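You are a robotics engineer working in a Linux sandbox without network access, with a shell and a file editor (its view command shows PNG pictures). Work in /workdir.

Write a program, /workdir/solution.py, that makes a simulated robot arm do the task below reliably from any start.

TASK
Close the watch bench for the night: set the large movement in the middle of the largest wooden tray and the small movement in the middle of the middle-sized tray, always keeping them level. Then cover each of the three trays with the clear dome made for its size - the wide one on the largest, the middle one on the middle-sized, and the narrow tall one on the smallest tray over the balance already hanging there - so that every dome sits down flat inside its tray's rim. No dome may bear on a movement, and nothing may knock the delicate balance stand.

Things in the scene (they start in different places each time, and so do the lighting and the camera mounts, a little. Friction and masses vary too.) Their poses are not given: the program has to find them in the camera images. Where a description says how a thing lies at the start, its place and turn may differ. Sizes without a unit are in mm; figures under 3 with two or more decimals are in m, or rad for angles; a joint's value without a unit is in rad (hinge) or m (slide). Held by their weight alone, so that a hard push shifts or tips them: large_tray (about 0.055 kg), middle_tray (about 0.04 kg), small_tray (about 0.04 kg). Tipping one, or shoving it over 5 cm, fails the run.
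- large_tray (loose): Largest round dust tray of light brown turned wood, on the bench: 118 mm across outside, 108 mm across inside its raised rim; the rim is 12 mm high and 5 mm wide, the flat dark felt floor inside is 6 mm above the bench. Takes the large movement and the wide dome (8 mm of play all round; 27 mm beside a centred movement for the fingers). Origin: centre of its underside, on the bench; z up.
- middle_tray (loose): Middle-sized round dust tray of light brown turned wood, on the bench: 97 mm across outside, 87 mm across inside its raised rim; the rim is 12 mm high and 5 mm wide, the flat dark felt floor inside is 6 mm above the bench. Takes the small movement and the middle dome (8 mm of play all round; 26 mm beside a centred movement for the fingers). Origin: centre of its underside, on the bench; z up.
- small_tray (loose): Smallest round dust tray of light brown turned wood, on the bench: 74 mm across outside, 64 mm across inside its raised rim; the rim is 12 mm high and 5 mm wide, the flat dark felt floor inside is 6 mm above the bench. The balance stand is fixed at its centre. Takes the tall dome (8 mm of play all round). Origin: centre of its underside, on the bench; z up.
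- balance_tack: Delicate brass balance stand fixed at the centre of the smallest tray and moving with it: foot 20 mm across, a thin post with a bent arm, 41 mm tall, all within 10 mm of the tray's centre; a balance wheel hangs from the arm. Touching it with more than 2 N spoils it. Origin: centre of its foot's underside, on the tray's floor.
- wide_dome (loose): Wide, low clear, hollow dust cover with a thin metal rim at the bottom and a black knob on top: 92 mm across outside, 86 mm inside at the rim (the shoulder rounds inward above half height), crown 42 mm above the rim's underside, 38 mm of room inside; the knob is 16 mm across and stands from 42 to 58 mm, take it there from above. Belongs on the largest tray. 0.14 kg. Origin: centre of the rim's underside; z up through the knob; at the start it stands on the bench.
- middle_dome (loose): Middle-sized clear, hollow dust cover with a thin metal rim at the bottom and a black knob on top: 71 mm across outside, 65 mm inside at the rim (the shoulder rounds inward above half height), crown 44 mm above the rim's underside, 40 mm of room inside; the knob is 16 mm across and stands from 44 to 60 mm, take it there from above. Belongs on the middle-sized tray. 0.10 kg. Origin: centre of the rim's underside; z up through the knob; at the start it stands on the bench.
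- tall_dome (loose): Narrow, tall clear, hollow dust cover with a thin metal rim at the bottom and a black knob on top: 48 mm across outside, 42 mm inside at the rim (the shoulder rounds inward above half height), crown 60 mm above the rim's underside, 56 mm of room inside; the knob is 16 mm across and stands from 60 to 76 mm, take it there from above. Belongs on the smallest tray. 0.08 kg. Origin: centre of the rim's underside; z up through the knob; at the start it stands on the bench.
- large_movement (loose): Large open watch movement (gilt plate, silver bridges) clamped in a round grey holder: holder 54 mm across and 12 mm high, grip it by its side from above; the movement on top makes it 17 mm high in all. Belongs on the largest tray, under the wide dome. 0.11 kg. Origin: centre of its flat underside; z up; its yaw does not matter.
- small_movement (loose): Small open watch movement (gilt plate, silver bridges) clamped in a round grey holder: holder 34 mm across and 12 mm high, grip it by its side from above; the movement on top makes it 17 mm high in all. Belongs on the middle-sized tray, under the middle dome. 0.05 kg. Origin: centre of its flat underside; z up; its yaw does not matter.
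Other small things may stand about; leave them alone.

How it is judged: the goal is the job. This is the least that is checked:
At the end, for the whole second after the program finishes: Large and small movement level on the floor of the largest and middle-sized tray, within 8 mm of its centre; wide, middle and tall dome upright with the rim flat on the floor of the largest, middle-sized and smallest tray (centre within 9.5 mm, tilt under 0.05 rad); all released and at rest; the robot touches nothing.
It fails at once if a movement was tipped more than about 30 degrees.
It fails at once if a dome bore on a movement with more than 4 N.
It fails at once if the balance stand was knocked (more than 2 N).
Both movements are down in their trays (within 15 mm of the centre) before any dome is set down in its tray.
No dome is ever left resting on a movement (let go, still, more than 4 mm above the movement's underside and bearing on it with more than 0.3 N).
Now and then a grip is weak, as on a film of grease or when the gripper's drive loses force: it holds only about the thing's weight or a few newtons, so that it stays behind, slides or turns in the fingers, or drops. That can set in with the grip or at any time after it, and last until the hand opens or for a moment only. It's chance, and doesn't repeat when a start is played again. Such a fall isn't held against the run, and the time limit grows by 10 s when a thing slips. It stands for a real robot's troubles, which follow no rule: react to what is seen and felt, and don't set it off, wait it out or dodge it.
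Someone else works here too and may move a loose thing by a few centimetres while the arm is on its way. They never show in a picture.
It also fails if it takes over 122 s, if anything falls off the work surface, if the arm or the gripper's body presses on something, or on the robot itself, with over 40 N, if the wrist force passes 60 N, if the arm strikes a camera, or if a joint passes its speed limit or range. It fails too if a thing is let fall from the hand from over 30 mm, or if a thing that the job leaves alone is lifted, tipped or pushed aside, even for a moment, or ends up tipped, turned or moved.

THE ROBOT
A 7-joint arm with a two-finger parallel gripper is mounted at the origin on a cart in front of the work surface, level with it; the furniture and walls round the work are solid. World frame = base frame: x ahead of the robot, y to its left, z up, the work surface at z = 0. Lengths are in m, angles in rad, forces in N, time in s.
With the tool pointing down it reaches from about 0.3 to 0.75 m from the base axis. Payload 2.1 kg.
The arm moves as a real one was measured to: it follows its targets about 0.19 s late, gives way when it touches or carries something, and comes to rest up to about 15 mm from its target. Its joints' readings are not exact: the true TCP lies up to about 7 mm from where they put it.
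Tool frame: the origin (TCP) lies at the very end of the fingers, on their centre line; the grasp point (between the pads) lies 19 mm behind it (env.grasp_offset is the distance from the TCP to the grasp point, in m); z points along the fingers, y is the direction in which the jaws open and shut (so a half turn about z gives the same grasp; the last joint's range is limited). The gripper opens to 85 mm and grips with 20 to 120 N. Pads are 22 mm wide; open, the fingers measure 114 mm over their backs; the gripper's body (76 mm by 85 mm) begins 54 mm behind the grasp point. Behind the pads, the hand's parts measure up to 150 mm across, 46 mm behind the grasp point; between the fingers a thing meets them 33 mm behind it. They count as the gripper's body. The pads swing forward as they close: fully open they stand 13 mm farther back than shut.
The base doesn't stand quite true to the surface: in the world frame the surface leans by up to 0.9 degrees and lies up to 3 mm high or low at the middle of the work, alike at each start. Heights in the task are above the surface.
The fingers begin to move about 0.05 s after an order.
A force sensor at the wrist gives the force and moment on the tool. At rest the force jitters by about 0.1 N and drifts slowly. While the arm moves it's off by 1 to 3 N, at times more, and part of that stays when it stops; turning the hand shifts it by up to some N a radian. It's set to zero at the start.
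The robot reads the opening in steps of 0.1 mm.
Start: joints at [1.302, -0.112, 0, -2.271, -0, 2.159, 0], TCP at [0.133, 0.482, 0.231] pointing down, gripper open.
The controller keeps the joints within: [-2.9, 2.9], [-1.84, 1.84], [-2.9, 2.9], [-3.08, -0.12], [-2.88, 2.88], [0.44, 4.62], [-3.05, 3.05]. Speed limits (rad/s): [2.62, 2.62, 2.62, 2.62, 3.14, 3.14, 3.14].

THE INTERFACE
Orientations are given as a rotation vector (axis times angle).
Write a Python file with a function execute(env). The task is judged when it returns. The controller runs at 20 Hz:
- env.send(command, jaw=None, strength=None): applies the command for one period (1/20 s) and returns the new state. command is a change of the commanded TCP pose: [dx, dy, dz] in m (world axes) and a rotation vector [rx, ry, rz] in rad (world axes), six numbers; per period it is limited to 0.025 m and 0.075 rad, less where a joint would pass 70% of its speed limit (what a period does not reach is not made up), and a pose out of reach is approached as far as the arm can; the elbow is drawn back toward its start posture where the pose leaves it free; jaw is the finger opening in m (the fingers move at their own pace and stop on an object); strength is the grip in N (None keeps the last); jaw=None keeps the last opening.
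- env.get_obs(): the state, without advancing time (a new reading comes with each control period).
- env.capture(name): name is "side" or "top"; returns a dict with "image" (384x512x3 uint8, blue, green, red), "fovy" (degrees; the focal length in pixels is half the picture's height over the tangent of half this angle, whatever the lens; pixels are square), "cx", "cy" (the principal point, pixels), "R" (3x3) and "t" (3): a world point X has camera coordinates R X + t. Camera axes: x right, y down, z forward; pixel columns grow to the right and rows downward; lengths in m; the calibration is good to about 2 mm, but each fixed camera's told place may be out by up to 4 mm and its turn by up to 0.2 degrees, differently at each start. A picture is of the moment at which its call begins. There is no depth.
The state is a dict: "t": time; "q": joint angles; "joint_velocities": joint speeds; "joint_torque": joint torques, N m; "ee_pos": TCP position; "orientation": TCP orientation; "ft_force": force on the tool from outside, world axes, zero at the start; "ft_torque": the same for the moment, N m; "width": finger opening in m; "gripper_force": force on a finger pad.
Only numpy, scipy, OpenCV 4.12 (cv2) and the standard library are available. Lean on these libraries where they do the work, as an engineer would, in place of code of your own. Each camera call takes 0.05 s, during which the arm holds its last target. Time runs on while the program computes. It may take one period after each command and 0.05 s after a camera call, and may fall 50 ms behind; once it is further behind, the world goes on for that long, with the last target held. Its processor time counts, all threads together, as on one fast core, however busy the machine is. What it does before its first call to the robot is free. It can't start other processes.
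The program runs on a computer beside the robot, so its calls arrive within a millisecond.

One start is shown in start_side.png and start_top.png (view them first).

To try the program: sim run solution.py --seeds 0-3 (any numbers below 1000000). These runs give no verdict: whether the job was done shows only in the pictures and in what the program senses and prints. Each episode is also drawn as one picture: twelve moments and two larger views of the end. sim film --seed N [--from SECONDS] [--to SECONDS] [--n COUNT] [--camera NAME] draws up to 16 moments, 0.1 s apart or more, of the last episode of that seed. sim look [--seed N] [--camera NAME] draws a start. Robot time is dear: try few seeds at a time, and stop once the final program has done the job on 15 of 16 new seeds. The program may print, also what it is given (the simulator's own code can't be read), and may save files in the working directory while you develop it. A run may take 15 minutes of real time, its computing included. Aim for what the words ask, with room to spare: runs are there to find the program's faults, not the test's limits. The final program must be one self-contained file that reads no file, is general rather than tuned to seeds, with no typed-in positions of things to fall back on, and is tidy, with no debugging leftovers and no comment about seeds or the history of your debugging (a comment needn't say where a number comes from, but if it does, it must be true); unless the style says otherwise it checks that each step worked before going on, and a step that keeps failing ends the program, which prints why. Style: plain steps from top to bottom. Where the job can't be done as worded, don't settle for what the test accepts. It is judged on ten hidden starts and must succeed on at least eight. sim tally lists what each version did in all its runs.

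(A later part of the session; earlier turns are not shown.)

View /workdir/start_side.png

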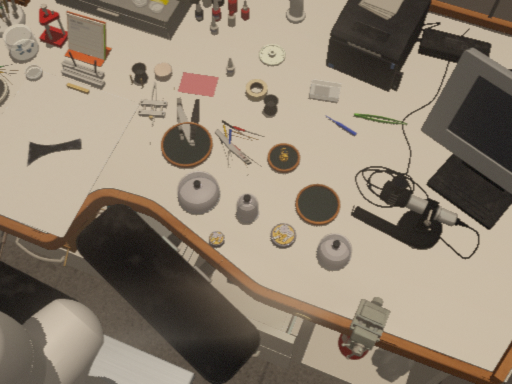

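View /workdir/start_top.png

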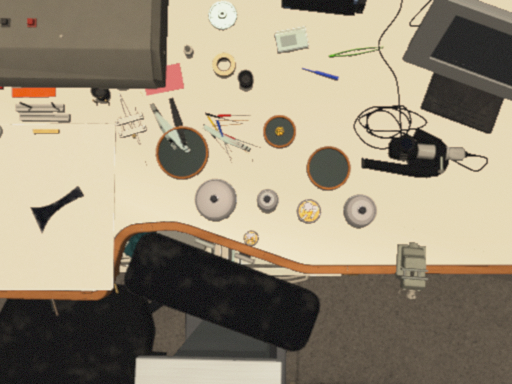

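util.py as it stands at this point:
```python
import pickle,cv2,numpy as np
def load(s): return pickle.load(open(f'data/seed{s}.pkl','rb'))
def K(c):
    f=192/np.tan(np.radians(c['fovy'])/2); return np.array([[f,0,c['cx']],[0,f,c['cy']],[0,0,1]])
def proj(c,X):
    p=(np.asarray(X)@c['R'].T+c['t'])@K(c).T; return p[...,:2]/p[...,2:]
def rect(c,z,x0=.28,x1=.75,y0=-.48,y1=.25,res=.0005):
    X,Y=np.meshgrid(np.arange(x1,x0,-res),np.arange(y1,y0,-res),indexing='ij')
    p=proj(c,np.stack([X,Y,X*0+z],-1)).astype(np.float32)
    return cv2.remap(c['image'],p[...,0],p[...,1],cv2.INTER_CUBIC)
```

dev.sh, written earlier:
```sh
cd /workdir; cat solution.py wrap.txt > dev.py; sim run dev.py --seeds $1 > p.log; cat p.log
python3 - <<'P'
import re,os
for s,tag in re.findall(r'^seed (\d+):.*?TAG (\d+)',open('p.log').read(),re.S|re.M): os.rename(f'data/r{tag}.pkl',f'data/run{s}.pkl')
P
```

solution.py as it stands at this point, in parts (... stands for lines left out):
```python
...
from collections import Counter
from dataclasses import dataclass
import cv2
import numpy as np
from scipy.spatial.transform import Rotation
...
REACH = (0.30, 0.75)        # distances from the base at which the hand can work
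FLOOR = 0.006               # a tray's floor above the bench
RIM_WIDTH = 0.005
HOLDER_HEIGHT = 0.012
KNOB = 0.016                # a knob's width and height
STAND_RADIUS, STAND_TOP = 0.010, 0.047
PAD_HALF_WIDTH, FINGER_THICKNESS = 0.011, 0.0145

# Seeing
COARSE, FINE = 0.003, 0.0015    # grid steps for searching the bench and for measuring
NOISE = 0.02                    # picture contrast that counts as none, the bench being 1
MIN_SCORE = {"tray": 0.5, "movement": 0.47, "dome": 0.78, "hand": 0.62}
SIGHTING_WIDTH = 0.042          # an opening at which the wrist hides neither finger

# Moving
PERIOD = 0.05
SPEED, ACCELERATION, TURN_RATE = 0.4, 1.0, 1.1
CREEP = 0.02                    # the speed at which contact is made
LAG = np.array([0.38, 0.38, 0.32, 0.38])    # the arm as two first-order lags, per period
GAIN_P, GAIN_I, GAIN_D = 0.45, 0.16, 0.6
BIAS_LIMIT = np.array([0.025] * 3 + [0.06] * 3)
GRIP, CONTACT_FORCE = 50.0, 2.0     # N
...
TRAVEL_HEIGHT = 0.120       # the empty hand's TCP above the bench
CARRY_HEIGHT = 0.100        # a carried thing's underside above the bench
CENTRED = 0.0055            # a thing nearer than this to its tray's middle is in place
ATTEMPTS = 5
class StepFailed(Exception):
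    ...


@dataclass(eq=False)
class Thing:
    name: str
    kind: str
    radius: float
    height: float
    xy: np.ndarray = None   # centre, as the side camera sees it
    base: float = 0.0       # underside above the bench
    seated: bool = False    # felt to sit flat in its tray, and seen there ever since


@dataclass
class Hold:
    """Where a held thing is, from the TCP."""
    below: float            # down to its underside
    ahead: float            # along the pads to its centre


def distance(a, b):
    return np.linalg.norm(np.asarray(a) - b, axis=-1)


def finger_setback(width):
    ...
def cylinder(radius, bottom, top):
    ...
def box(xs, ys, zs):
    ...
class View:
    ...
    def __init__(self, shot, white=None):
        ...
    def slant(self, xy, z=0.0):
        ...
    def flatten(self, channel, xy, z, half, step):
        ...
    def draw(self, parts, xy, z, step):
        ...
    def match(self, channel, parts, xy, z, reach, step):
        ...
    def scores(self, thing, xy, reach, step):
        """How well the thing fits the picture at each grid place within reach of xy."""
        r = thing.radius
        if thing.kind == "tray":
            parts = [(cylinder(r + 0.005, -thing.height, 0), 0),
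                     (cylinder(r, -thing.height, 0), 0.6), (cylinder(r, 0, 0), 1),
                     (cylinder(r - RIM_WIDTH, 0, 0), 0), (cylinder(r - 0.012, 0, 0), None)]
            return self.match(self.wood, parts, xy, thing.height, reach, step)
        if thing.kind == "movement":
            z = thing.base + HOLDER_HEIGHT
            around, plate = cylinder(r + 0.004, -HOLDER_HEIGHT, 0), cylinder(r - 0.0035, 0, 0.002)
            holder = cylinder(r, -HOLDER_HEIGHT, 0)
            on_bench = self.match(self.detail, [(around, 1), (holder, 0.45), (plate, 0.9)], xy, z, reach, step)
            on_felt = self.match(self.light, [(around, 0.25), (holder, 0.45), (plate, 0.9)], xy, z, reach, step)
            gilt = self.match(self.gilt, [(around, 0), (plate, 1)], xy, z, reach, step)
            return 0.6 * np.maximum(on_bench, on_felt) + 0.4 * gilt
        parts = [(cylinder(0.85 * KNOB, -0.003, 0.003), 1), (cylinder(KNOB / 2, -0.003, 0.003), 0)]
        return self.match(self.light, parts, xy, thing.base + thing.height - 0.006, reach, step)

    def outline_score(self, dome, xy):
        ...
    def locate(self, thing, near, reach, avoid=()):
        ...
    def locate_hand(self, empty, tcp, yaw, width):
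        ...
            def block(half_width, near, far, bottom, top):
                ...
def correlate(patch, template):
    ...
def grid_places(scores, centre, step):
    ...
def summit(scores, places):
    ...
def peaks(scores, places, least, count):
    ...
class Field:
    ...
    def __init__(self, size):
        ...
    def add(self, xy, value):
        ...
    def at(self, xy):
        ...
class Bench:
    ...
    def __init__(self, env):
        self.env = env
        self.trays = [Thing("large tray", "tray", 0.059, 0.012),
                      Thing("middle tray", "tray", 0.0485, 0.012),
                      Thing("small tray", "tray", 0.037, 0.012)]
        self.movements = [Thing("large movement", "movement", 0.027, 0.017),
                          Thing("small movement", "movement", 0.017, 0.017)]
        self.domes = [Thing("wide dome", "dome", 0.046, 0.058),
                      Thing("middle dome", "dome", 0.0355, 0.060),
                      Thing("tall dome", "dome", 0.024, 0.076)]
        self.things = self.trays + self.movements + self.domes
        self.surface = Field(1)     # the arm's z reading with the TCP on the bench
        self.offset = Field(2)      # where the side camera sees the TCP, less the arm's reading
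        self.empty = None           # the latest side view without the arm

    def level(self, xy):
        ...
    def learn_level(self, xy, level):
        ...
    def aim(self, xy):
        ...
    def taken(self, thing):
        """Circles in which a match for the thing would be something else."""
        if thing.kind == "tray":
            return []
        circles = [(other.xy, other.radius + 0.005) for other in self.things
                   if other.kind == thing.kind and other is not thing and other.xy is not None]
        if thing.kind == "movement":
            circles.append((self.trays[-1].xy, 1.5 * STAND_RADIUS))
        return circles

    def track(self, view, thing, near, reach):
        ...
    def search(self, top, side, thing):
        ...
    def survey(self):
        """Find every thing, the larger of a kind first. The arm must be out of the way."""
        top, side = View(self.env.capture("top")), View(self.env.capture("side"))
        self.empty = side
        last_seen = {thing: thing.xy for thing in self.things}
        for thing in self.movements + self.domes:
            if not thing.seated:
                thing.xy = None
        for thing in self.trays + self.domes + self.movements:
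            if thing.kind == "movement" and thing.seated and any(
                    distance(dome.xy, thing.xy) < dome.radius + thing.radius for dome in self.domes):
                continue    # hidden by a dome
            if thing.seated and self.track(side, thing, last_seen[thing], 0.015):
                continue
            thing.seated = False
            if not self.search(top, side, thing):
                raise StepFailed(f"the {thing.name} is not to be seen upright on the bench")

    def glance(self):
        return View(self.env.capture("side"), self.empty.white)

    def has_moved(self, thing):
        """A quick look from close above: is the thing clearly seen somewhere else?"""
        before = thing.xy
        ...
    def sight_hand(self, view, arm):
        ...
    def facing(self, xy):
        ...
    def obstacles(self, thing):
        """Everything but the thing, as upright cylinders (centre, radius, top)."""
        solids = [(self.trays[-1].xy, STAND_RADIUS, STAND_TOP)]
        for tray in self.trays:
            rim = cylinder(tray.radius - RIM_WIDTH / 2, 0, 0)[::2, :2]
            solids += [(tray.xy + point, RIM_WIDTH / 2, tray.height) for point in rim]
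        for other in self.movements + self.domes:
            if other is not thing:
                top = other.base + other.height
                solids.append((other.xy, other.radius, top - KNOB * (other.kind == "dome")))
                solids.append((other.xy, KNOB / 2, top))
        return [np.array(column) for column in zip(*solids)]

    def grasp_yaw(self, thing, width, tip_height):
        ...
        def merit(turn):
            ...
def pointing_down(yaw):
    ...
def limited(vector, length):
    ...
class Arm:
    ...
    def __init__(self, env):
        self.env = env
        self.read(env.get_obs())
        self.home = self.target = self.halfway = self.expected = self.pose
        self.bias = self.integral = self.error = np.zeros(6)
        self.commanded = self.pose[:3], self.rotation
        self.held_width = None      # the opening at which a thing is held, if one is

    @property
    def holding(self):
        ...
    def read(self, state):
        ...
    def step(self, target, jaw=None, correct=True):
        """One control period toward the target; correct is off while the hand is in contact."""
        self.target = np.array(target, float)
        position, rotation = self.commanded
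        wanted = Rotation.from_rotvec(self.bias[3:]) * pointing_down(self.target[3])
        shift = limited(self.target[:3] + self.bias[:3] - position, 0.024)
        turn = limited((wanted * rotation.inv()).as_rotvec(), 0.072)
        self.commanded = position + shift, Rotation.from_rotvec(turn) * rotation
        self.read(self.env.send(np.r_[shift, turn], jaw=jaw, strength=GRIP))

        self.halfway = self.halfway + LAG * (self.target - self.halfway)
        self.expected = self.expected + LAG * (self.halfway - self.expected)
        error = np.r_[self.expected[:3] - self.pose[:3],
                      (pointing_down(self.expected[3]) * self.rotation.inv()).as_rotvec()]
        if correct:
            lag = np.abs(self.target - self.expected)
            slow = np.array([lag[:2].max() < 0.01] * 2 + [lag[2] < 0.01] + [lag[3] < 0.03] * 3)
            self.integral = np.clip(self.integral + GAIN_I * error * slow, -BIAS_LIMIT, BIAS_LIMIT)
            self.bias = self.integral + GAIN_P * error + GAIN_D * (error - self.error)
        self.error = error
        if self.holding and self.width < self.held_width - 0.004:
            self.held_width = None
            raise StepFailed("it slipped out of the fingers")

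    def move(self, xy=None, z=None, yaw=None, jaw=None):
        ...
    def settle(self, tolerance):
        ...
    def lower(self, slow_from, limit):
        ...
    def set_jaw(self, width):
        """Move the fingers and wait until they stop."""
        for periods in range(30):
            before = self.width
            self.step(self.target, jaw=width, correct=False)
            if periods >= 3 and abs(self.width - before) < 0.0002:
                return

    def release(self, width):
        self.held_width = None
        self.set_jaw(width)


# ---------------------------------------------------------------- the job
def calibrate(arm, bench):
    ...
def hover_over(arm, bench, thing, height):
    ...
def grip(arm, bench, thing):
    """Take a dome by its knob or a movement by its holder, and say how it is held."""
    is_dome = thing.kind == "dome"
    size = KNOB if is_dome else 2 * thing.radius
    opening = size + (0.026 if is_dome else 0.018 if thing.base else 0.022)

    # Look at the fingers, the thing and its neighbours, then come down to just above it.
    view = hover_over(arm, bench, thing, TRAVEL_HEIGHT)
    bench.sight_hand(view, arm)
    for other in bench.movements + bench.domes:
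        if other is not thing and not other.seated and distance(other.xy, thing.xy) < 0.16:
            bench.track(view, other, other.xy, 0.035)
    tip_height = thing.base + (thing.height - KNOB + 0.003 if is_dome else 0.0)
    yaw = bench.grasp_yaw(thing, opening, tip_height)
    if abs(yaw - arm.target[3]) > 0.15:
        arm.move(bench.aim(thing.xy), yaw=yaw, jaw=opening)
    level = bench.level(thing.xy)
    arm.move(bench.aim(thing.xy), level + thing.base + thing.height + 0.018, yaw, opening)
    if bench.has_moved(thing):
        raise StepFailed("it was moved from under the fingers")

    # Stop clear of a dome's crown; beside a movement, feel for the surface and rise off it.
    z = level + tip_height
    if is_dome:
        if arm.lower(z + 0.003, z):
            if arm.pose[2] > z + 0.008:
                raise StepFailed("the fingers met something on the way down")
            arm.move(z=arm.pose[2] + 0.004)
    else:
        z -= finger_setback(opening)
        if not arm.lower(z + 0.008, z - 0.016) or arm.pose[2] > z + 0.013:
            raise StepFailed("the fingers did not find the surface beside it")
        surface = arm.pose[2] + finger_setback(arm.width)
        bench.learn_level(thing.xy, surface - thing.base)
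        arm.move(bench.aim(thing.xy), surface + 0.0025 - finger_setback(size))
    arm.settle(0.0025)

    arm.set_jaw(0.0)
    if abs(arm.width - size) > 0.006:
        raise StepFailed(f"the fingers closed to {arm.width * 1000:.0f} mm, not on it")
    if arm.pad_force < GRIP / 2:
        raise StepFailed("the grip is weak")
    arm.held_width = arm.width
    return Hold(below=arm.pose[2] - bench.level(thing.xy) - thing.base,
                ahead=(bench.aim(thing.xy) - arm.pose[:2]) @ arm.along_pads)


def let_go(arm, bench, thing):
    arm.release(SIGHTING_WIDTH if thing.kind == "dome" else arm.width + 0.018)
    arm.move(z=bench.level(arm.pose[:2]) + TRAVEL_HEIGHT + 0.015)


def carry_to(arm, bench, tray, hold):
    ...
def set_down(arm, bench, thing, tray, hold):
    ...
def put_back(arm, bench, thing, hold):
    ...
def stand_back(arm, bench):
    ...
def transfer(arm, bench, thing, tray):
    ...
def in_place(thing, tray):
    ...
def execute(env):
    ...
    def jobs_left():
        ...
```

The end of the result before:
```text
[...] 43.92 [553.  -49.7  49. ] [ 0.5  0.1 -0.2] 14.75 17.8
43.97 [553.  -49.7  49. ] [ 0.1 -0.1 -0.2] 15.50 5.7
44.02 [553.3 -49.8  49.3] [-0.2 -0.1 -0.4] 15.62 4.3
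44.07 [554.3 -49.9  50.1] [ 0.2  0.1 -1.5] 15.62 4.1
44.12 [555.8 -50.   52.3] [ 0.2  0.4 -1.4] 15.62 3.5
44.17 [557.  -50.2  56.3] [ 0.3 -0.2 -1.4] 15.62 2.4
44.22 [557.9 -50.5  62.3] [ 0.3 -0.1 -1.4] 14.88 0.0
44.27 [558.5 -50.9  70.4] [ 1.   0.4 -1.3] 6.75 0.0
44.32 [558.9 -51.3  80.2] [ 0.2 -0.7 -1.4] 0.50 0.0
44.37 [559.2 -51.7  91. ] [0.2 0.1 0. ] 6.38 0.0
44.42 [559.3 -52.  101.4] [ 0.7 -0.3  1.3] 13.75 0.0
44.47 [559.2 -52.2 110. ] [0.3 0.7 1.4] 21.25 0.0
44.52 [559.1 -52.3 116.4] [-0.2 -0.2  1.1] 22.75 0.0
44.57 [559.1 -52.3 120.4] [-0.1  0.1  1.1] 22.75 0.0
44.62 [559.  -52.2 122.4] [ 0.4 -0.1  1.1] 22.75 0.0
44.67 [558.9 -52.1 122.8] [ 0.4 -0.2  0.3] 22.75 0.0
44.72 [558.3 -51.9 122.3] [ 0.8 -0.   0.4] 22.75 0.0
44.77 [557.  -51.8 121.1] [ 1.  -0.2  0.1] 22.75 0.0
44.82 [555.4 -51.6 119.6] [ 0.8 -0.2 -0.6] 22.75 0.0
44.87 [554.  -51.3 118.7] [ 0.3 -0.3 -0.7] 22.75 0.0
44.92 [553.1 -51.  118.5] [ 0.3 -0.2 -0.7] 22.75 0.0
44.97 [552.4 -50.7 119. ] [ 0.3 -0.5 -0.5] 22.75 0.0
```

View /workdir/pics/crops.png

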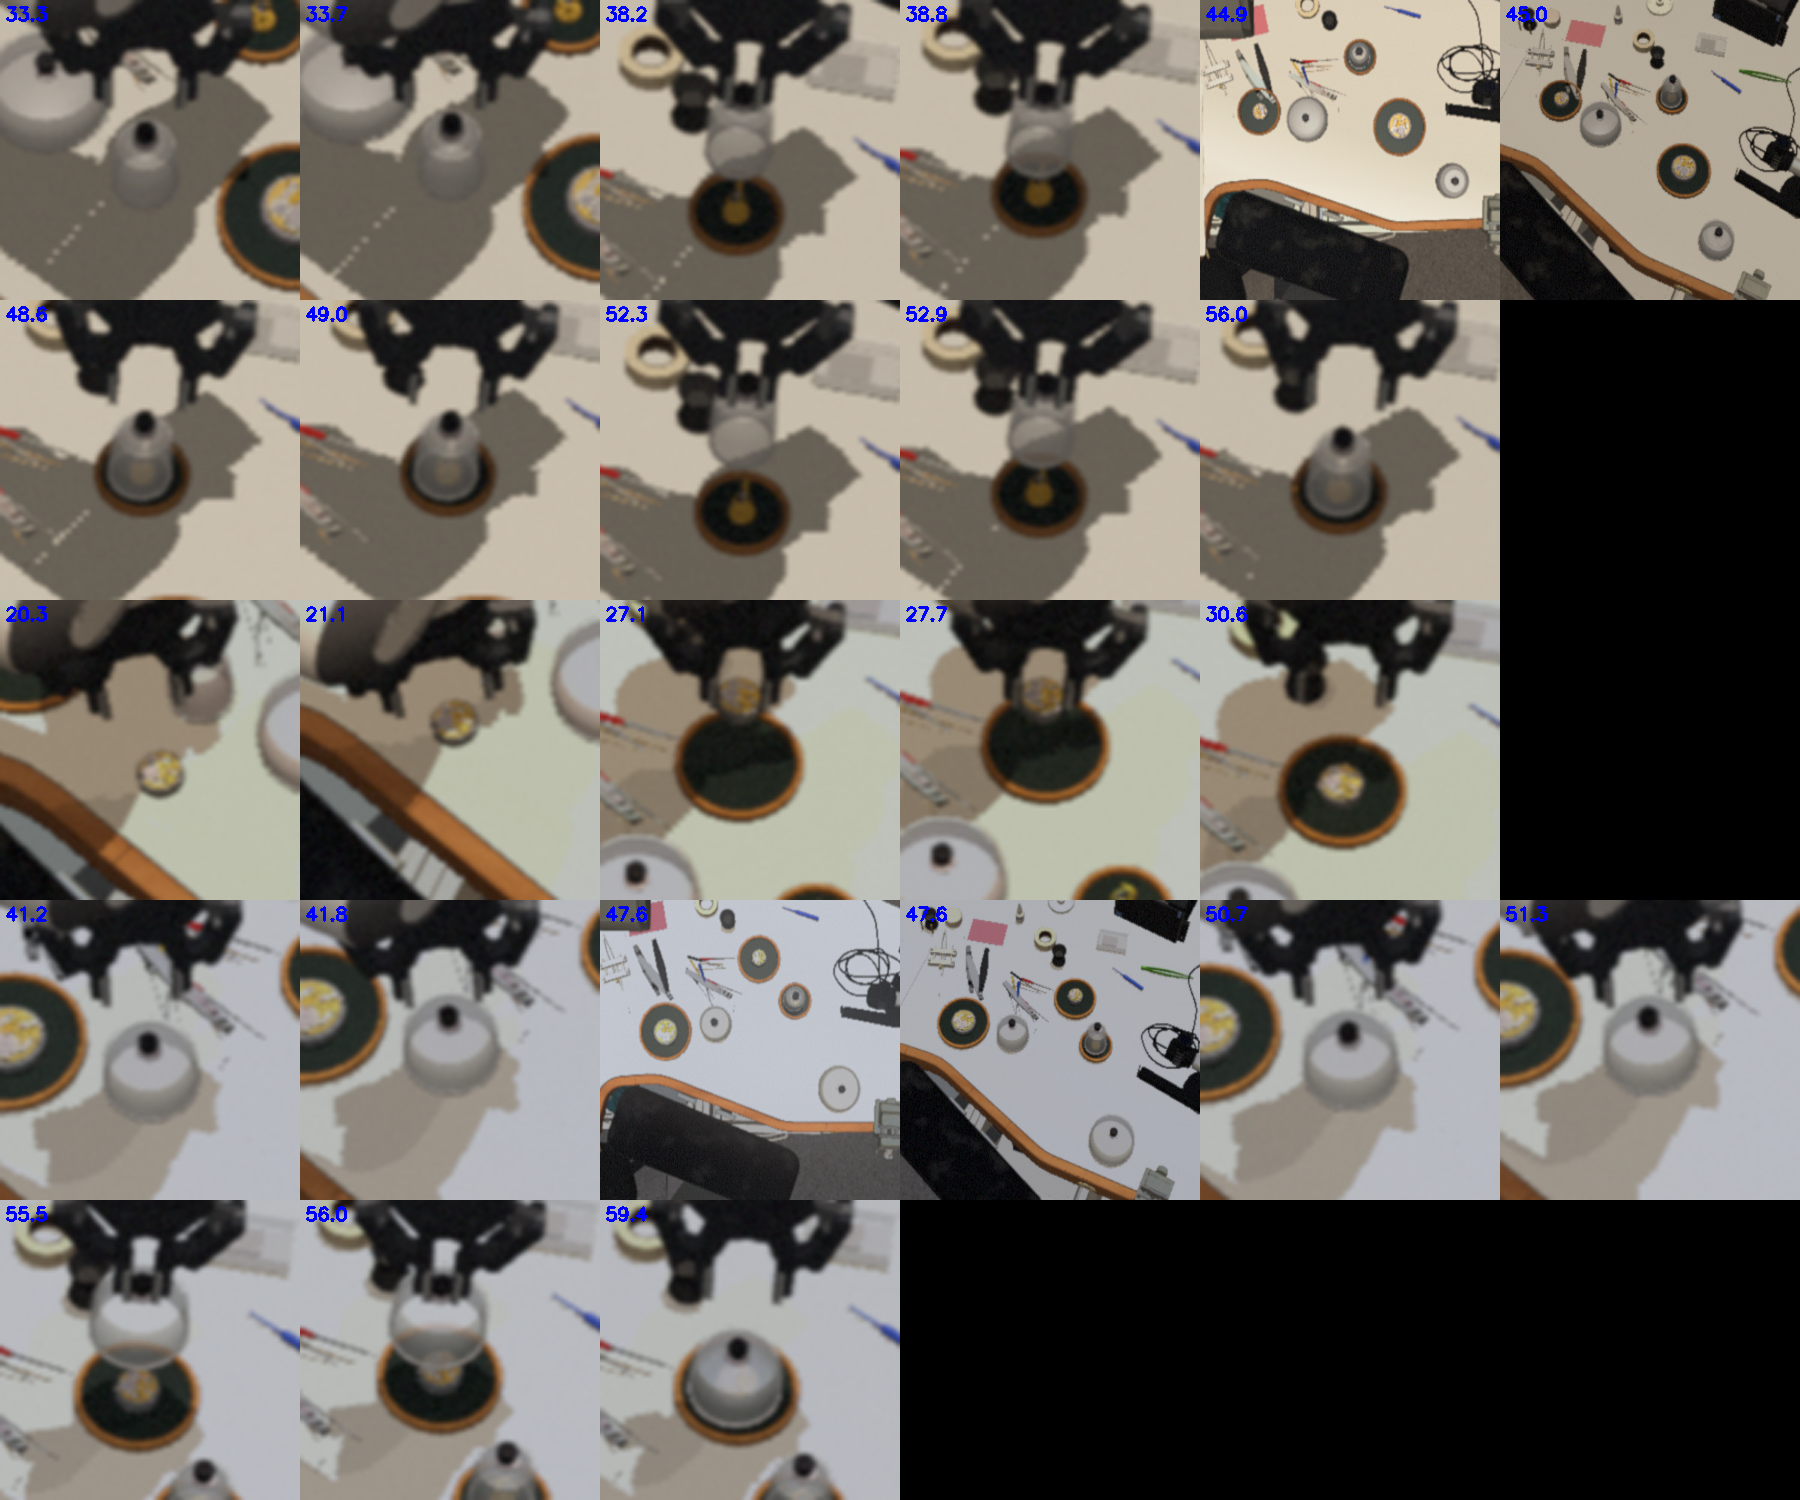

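```bash
cd /workdir; cat > tc.py <<'E'
from solution import *
import pickle,sys
np.set_printoptions(precision=1,suppress=True)
class E:
    def __init__(s,p):s.p=p
    def capture(s,n):return s.p[n=='side'][2]
for r in sys.argv[1:]:
    log,pics=pickle.load(open(f'data/run{r}.pkl','rb'));b=Bench(E(pics));b.survey();out=[]
    for n,o,c in pics[2:]:
        if o['gripper_force']>5:
            v=View(c,b.empty.white);i=np.argmin([distance(t.xy,o['ee_pos'][:2]) for t in b.trays]);t=b.trays[i];xy,s=v.locate(t,t.xy,.06)
            w='T%d z%.0f %.1f/%.2f'%(i,o['ee_pos'][2]*1e3,distance(xy,t.xy)*1e3,s)
            if o['width']<.02 and i<2 and o['ee_pos'][2]>.13:
                m=b.movements[i];m.base=FLOOR;xy,s=v.locate(m,t.xy,.03);w+=' [M %.1f/%.2f]'%(distance(xy,t.xy)*1e3,s)
            out.append(w)
    print(r,' | '.join(out))
E
python3 tc.py 0 1 2 3 4 5 6 11
```

```text
0 T0 z101 1.3/0.60 | T0 z77 1.7/0.59 | T1 z102 0.9/0.59 | T1 z77 1.5/0.63 | T2 z159 0.1/0.64 | T2 z137 1.0/0.66 | T1 z145 1.7/0.64 [M 2.5/0.46] | T1 z122 2.0/0.65 | T0 z146 2.1/0.64 [M 2.2/0.57] | T0 z123 2.3/0.65
1 T0 z99 2.2/0.59 | T0 z76 2.1/0.61 | T1 z105 1.1/0.64 | T1 z81 2.1/0.67 | T2 z161 0.8/0.63 | T2 z136 2.0/0.65 | T2 z160 0.4/0.64 | T2 z137 1.8/0.63 | T1 z151 1.9/0.67 [M 2.5/0.67] | T1 z128 2.3/0.67 | T0 z142 2.4/0.65 [M 3.4/0.35] | T0 z119 2.6/0.65
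2 T0 z100 1.4/0.60 | T0 z76 2.4/0.61 | T1 z100 1.6/0.65 | T1 z78 1.3/0.65 | T2 z169 0.2/0.72 | T2 z144 0.8/0.69 | T1 z148 1.9/0.67 [M 2.6/0.59] | T1 z125 2.1/0.67 | T0 z145 2.3/0.63 [M 3.8/0.56] | T0 z118 2.6/0.64
3 T0 z100 1.7/0.64 | T0 z78 1.7/0.60 | T1 z104 0.3/0.67 | T1 z82 1.1/0.68 | T2 z162 0.3/0.63 | T2 z140 1.1/0.66 | T2 z160 0.4/0.66 | T2 z139 0.7/0.65 | T1 z150 1.0/0.71 [M 3.7/0.68] | T1 z128 1.5/0.69 | T0 z145 1.9/0.66 [M 1.8/0.36] | T0 z123 2.0/0.66
4 T0 z100 1.2/0.62 | T0 z77 1.7/0.63 | T1 z102 0.4/0.66 | T1 z79 1.0/0.64 | T2 z168 0.8/0.76 | T2 z145 0.5/0.76 | T1 z146 0.9/0.68 [M 0.5/0.58] | T1 z124 1.2/0.68 | T0 z144 1.3/0.67 [M 0.8/0.68] | T0 z122 1.5/0.66
5 T0 z101 2.1/0.65 | T0 z79 2.3/0.63 | T1 z104 1.4/0.65 | T1 z80 1.7/0.64 | T2 z164 1.6/0.68 | T2 z142 1.9/0.69 | T1 z149 2.0/0.66 [M 1.1/0.62] | T1 z126 2.4/0.65 | T0 z149 2.3/0.66 [M 0.5/0.58] | T0 z127 2.4/0.66
6 T0 z100 1.8/0.64 | T0 z79 2.1/0.61 | T1 z103 0.1/0.64 | T1 z79 1.3/0.62 | T2 z162 0.8/0.68 | T2 z141 1.1/0.69 | T1 z147 1.3/0.66 [M 2.7/0.70] | T1 z123 1.8/0.65 | T0 z147 2.0/0.68 [M 1.8/0.57] | T0 z126 2.2/0.69
11 T0 z100 1.2/0.62 | T0 z60 1.0/0.62 | T0 z100 2.6/0.63 | T0 z62 3.2/0.62 | T1 z104 0.1/0.78 | T1 z64 0.5/0.70 | T2 z165 0.5/0.72 | T2 z122 0.7/0.71 | T1 z147 0.5/0.76 [M 1.5/0.71] | T1 z110 0.3/0.72 | T0 z143 2.8/0.65 [M 3.7/0.66] | T0 z105 3.0/0.64
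```

```bash
cd /workdir; cat > tt.py <<'E'
from solution import *
import pickle,sys,solution
np.set_printoptions(precision=2,suppress=True)
class E:
    def __init__(s,p):s.p=p
    def capture(s,n):return s.p[n=='side'][2]
data=[]
for r in (0,1,2,3,4,5,6,11):
    log,pics=pickle.load(open(f'data/run{r}.pkl','rb'));b=Bench(E(pics));b.survey()
    for n,o,c in pics[2:]:
        if o['gripper_force']>5:
            i=np.argmin([distance(t.xy,o['ee_pos'][:2]) for t in b.trays]);data.append((b.empty,View(c,b.empty.white),b.trays[i]))
for wall in(.6,.9):
  for dz in(0,-.003):
   for grow in(-.001,0,.001,.002):
    def sc(self,thing,xy,reach,step):
        r=thing.radius+grow
        parts=[(cylinder(r+.005,-.012,0),0),(cylinder(r,-.012,0),wall),(cylinder(r,0,0),1),(cylinder(r-.005,dz,dz),0),(cylinder(r-.012,dz,dz),None)]
        return self.match(self.wood,parts,xy,.012,reach,step)
    View.scores=sc;R=[]
    for e,v,t in data:
        a,sa=e.locate(t,t.xy,.009);c,s=v.locate(t,t.xy,.009);R.append([*((c-a)*1e3),*((a-t.xy)*1e3),sa,s])
    print(wall,dz,grow,np.mean(R,0),np.std(R,0)[:2],np.min(R,0)[4:])
E
python3 tt.py
```

```text
0.6 0 -0.001 [0.55 0.17 0.05 0.06 0.86 0.77] [0.48 0.42] [0.82 0.7 ]
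0.6 0 0 [1.26 0.49 0.   0.   0.69 0.66] [0.74 0.62] [0.64 0.59]
0.6 0 0.001 [ 2.22  0.95  0.41 -0.08  0.43  0.51] [1.01 1.11] [0.37 0.39]
0.6 0 0.002 [-1.5  -0.24  6.04  1.34  0.33  0.42] [1.25 1.94] [0.26 0.32]
0.6 -0.003 -0.001 [0.74 0.24 0.86 0.44 0.84 0.71] [0.57 0.42] [0.79 0.62]
0.6 -0.003 0 [1.67 0.68 0.58 0.26 0.66 0.59] [0.85 0.77] [0.6  0.53]
0.6 -0.003 0.001 [3.31 1.3  0.17 0.02 0.41 0.43] [1.42 1.37] [0.35 0.33]
0.6 -0.003 0.002 [1.06 1.05 4.09 0.5  0.23 0.33] [4.64 3.28] [0.19 0.22]
0.9 0 -0.001 [0.86 0.34 0.53 0.24 0.8  0.76] [0.58 0.47] [0.75 0.69]
0.9 0 0 [1.6  0.64 0.64 0.24 0.61 0.64] [0.79 0.72] [0.57 0.56]
0.9 0 0.001 [-0.27 -0.07  4.3   1.38  0.41  0.52] [1.6  0.78] [0.37 0.4 ]
0.9 0 0.002 [-1.29 -0.9   7.13  2.51  0.4   0.46] [0.85 1.47] [0.32 0.32]
0.9 -0.003 -0.001 [0.91 0.34 1.43 0.65 0.82 0.73] [0.61 0.49] [0.76 0.66]
0.9 -0.003 0 [1.74 0.7  1.46 0.6  0.61 0.6 ] [0.87 0.74] [0.55 0.54]
0.9 -0.003 0.001 [1.15 0.74 3.69 1.   0.36 0.47] [1.85 1.18] [0.31 0.34]
0.9 -0.003 0.002 [-1.34 -0.62  8.01  2.48  0.16  0.37] [0.95 1.74] [0. 0.]
```

```bash
cd /workdir; sed -i 's/for wall in(.6,.9)/for wall in(.6,.8)/; s/for dz in(0,-.003)/for dz in(0,-.0015)/; s/for grow in(.*):/for grow in(-.001,-.0015,-.002,-.0025):/' tt.py; python3 tt.py
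```

```text
0.6 0 -0.001 [0.55 0.17 0.05 0.06 0.86 0.77] [0.48 0.42] [0.82 0.7 ]
0.6 0 -0.0015 [0.22 0.01 0.08 0.09 0.91 0.8 ] [0.36 0.28] [0.88 0.73]
0.6 0 -0.002 [ 0.02 -0.06  0.11  0.11  0.93  0.81] [0.31 0.23] [0.88 0.72]
0.6 0 -0.0025 [-0.24 -0.15  0.17  0.15  0.91  0.79] [0.29 0.21] [0.81 0.68]
0.6 -0.0015 -0.001 [0.68 0.26 0.42 0.2  0.86 0.74] [0.51 0.45] [0.81 0.67]
0.6 -0.0015 -0.0015 [0.36 0.12 0.5  0.25 0.91 0.77] [0.44 0.4 ] [0.87 0.69]
0.6 -0.0015 -0.002 [ 0.09 -0.01  0.54  0.28  0.93  0.78] [0.36 0.33] [0.88 0.69]
0.6 -0.0015 -0.0025 [-0.22 -0.18  0.64  0.34  0.91  0.77] [0.29 0.24] [0.82 0.66]
0.8 0 -0.001 [0.77 0.29 0.36 0.18 0.82 0.76] [0.57 0.46] [0.77 0.69]
0.8 0 -0.0015 [0.42 0.15 0.38 0.2  0.88 0.79] [0.44 0.41] [0.84 0.72]
0.8 0 -0.002 [0.19 0.04 0.4  0.22 0.91 0.81] [0.38 0.34] [0.86 0.72]
0.8 0 -0.0025 [-0.12 -0.13  0.45  0.25  0.9   0.8 ] [0.3  0.21] [0.81 0.71]
0.8 -0.0015 -0.001 [0.84 0.29 0.77 0.36 0.82 0.75] [0.58 0.47] [0.77 0.68]
0.8 -0.0015 -0.0015 [0.51 0.16 0.84 0.42 0.88 0.78] [0.47 0.37] [0.85 0.7 ]
0.8 -0.0015 -0.002 [0.24 0.06 0.85 0.44 0.91 0.8 ] [0.38 0.33] [0.87 0.7 ]
0.8 -0.0015 -0.0025 [-0.05 -0.09  0.93  0.49  0.92  0.79] [0.36 0.3 ] [0.83 0.68]
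```

```bash
cd /workdir; python3 - <<'E'
s=open('solution.py').read()
def rep(a,b,n=1):
    global s
    assert s.count(a)>=1,a
    s=s.replace(a,b)
rep('''        if thing.kind == "tray":
            parts = [(cyl''','''        if thing.kind == "tray":
            r -= 0.002      # blur carries the rim's colour inward, over the dark felt
            parts = [(cyl''')
rep('"tray": 0.5,','"tray": 0.58,')
rep('''    height: float
    xy:''','''    height: float
    tray: "Thing" = None    # where it belongs
    xy:''')
rep("# felt to sit flat in its tray, and seen there ever since","# set down flat in its tray, and seen to be in the middle")
rep('''        self.trays = [Thing("large tray", "tray", 0.059, 0.012),
                      Thing("middle tray", "tray", 0.0485, 0.012),
                      Thing("small tray", "tray", 0.037, 0.012)]
''','''        large = Thing("large tray", "tray", 0.059, 0.012)
        middle = Thing("middle tray", "tray", 0.0485, 0.012)
        small = Thing("small tray", "tray", 0.037, 0.012)
        self.trays, self.balance_tray = [large, middle, small], small
''')
rep("0.027, 0.017)","0.027, 0.017, large)");rep("0.017, 0.017)","0.017, 0.017, middle)")
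rep("0.046, 0.058)","0.046, 0.058, large)");rep("0.0355, 0.060)","0.0355, 0.060, middle)");rep("0.024, 0.076)","0.024, 0.076, small)")
rep("self.trays[-1]","self.balance_tray")
a=s.index("        last_seen = {");b=s.index("    def glance(")
s=s[:a]+'''        for thing in self.things:
            if not thing.seated:
                thing.xy = None
        for thing in self.trays + self.domes + self.movements:
            if thing.seated:
                hidden = thing.kind == "movement" and any(
                    distance(dome.xy, thing.tray.xy) < dome.radius + thing.radius for dome in self.domes)
                thing.seated = hidden or (self.track(side, thing, thing.tray.xy, 0.015)
                                          and distance(thing.xy, thing.tray.xy) < CENTRED + 0.001)
            if not thing.seated and not self.search(top, side, thing):
                raise StepFailed(f"the {thing.name} is not to be seen upright on the bench")

'''+s[b:]
rep('''        self.held_width = None      # the opening at which a thing is held, if one is
''','''        self.held_width = None      # the opening at which a thing is held, if one is
        self.faltered = False       # the grip on it has weakened or shifted at some time
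''')
rep('''        if self.holding and self.width < self.held_width - 0.004:
            self.held_width = None
            raise StepFailed("it slipped out of the fingers")
''','''        if self.holding:
            self.faltered |= self.pad_force < GRIP / 2 or abs(self.width - self.held_width) > 0.0006
            if self.width < self.held_width - 0.004:
                self.held_width = None
                raise StepFailed("it slipped out of the fingers")
''')
rep('''    def release(self, width):''','''    def close_on(self, size):
        """Grip a thing of the given width."""
        self.set_jaw(0.0)
        if abs(self.width - size) > 0.006:
            raise StepFailed(f"the fingers closed to {self.width * 1000:.0f} mm, not on it")
        if self.pad_force < GRIP / 2:
            raise StepFailed("the grip is weak")
        self.held_width, self.faltered = self.width, False

    def release(self, width):''')
a=s.index("    arm.set_jaw(0.0)\n    if abs(arm.width");b=s.index("    return Hold(")
s=s[:a]+"    arm.close_on(size)\n"+s[b:]
a=s.index("def let_go(")
s=s[:a]+'''def lift(arm, bench, hold):
    arm.move(z=bench.level(arm.pose[:2]) + CARRY_HEIGHT + hold.below)


def let_go(arm, bench, thing):
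    arm.release(SIGHTING_WIDTH if thing.kind == "dome" else arm.width + 0.018)
    arm.move(z=bench.level(arm.pose[:2]) + TRAVEL_HEIGHT + 0.015)


def carry(arm, bench, thing, hold):
    """Lift the held thing and bring it over the middle of its tray, above what stands there."""
    tray, tray_was = thing.tray, thing.tray.xy
    lift(arm, bench, hold)
    if arm.faltered:
        raise StepFailed("the grip faltered while lifting")
    for _ in range(3):
        view = hover_over(arm, bench, tray, CARRY_HEIGHT + hold.below)
        for movement in bench.movements:
            if movement.seated and movement.tray is tray:
                xy, score = view.locate(movement, tray.xy, 0.036)
                credible = score >= MIN_SCORE["movement"] or distance(tray.xy, tray_was) > CENTRED
                if credible and distance(xy, tray.xy) > 0.008:
                    raise StepFailed(f"the {movement.name} has left the middle of its tray")
        arm.move(bench.aim(tray.xy) - hold.ahead * arm.along_pads,
                 bench.level(tray.xy) + STAND_TOP + 0.016 + hold.below)
        if not bench.has_moved(tray):
            return
        lift(arm, bench, hold)
    raise StepFailed(f"the {tray.name} does not stay still")


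def set_down(arm, bench, thing, hold):
    """Lower the held thing on to its tray's floor, let go and look at the result."""
    tray = thing.tray
    if arm.faltered and tray is bench.balance_tray:
        raise StepFailed("the grip faltered, so it may hang askew over the balance")
    floor = bench.level(tray.xy) + FLOOR + hold.below
    touched = arm.lower(floor + 0.008, floor - 0.012)
    early = arm.pose[2] - floor
    if early > 0.016:
        raise StepFailed(f"it met something above the {tray.name}")
    if touched and thing.kind == "movement" and not arm.faltered:
        bench.learn_level(tray.xy, bench.level(tray.xy) + early)
    let_go(arm, bench, thing)
    thing.xy, thing.base = tray.xy, FLOOR
    if thing.kind == "dome" and early > 0.004:
        raise StepFailed("it stopped short of the floor and may be on the rim")

    arm.settle(0.005)
    view = bench.glance()
    if not (bench.track(view, tray, tray.xy, 0.03) and bench.track(view, thing, tray.xy, 0.03)):
        raise StepFailed(f"it is not to be seen in the {tray.name}")
    off_centre = distance(thing.xy, tray.xy)
    thing.seated = off_centre < CENTRED
    print(f"{thing.name}: set down {off_centre * 1000:.1f} mm from the middle of the {tray.name}")


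def put_back(arm, bench, thing, hold):
    """Return the held thing to where it was taken from."""
    lift(arm, bench, hold)
    arm.move(bench.aim(thing.xy) - hold.ahead * arm.along_pads, yaw=hold.yaw)
    arm.settle(0.005)
    rest = bench.level(thing.xy) + thing.base + hold.below
    arm.lower(rest + 0.010, rest - 0.012)
    let_go(arm, bench, thing)


def stand_back(arm, bench):
    """Take the empty hand out of the cameras' view and find everything again."""
    arm.release(min(arm.width + 0.016, 0.085))
    arm.move(z=max(arm.target[2], TRAVEL_HEIGHT + 0.015))
    arm.move(arm.home[:2], arm.home[2], arm.home[3])
    arm.settle(0.02)
    bench.survey()


def transfer(arm, bench, thing):
    """One attempt at putting the thing in its tray. It ends with the hand empty and clear."""
    try:
        hold = grip(arm, bench, thing)
        carry(arm, bench, thing, hold)
        set_down(arm, bench, thing, hold)
        return
    except StepFailed as trouble:
        print(f"{thing.name}: {trouble}")
    try:
        if arm.holding:
            put_back(arm, bench, thing, hold)
    except StepFailed as trouble:
        if arm.holding:
            raise
        print(f"{thing.name}: {trouble}")
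    stand_back(arm, bench)


def execute(env):
    arm, bench = Arm(env), Bench(env)
    order = bench.movements + bench.domes[::-1]     # the balance is covered before other domes pass over it
    attempts = Counter()
    try:
        bench.survey()
        calibrate(arm, bench)
        while thing := next((thing for thing in order if not thing.seated), None):
            if attempts[thing] == ATTEMPTS:
                raise StepFailed(f"the {thing.name} is not in place after {ATTEMPTS} attempts")
            attempts[thing] += 1
            transfer(arm, bench, thing)
            if all(other.seated for other in order):
                stand_back(arm, bench)      # a last check, which may reopen a step
        print("The bench is closed.")
    except StepFailed as trouble:
        print(f"Stopped: {trouble}")
'''
rep('''    """Where a held thing is, from the TCP."""
    below: float            # down to its underside
    ahead: float            # along the pads to its centre
''','''    """How a thing was gripped."""
    yaw: float
    below: float            # from the TCP down to its underside
    ahead: float            # from the TCP along the pads to its centre
''')
rep("return Hold(below=","return Hold(yaw, below=")
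open('solution.py','w').write(s)
E
python3 - <<'E'
from solution import *
import util
class E:
    def __init__(s,d):s.d=d
    def capture(s,n):return s.d[n]
for k in range(20):
    b=Bench(E(util.load(k)));b.survey()
print('ok')
E
bash dev.sh 7-10
```

```text
ok
seed 7: ran (74.16 s, 0.81 s of it while the program computed)
  peaks (forces smoothed over 0.04 s; joint_speed as a share of its limit): {'wrist_N': 10.67, 'joint_speed': 0.46}
    19.2 large movement: set down 1.1 mm from the middle of the large tray
    31.4 small movement: set down 2.9 mm from the middle of the middle tray
    41.1 tall dome: set down 1.8 mm from the middle of the small tray
    51.4 middle dome: set down 4.3 mm from the middle of the middle tray
    62.2 wide dome: set down 6.0 mm from the middle of the large tray
    70.2 wide dome: set down 0.5 mm from the middle of the large tray
    72.7 The bench is closed.
seed 8: ran (67.03 s, 0.53 s of it while the program computed)
  peaks (forces smoothed over 0.04 s; joint_speed as a share of its limit): {'wrist_N': 10.18, 'joint_speed': 0.44}; upsets: ['large_movement was moved 16 mm at 3.6 s']
    7.8 the large movement has been moved
    18.7 large movement: set down 0.7 mm from the middle of the large tray
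    32.6 small movement: set down 4.5 mm from the middle of the middle tray
    42.5 tall dome: set down 1.8 mm from the middle of the small tray
    52.2 middle dome: set down 1.1 mm from the middle of the middle tray
    61.8 wide dome: set down 1.9 mm from the middle of the large tray
    65.5 The bench is closed.
seed 9: ran (66.77 s, 0.67 s of it while the program computed)
  peaks (forces smoothed over 0.04 s; joint_speed as a share of its limit): {'wrist_N': 12.79, 'joint_speed': 0.43}; upsets: ['large_movement was moved 22 mm at 6.7 s']
    7.7 the large movement has been moved
    19.6 large movement: set down 1.8 mm from the middle of the large tray
    31.8 small movement: set down 0.9 mm from the middle of the middle tray
    41.6 tall dome: set down 2.8 mm from the middle of the small tray
    52.0 middle dome: set down 2.7 mm from the middle of the middle tray
    62.8 wide dome: set down 1.5 mm from the middle of the large tray
    65.2 The bench is closed.
seed 10: ran (65.65 s, 0.8 s of it while the program computed)
  peaks (forces smoothed over 0.04 s; joint_speed as a share of its limit): {'wrist_N': 10.6, 'joint_speed': 0.48}
    18.4 large movement: set down 2.2 mm from the middle of the large tray
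    30.9 small movement: set down 0.4 mm from the middle of the middle tray
    41.2 tall dome: set down 4.9 mm from the middle of the small tray
    51.0 middle dome: set down 2.2 mm from the middle of the middle tray
    61.7 wide dome: set down 2.7 mm from the middle of the large tray
    64.1 The bench is closed.
4 run
```

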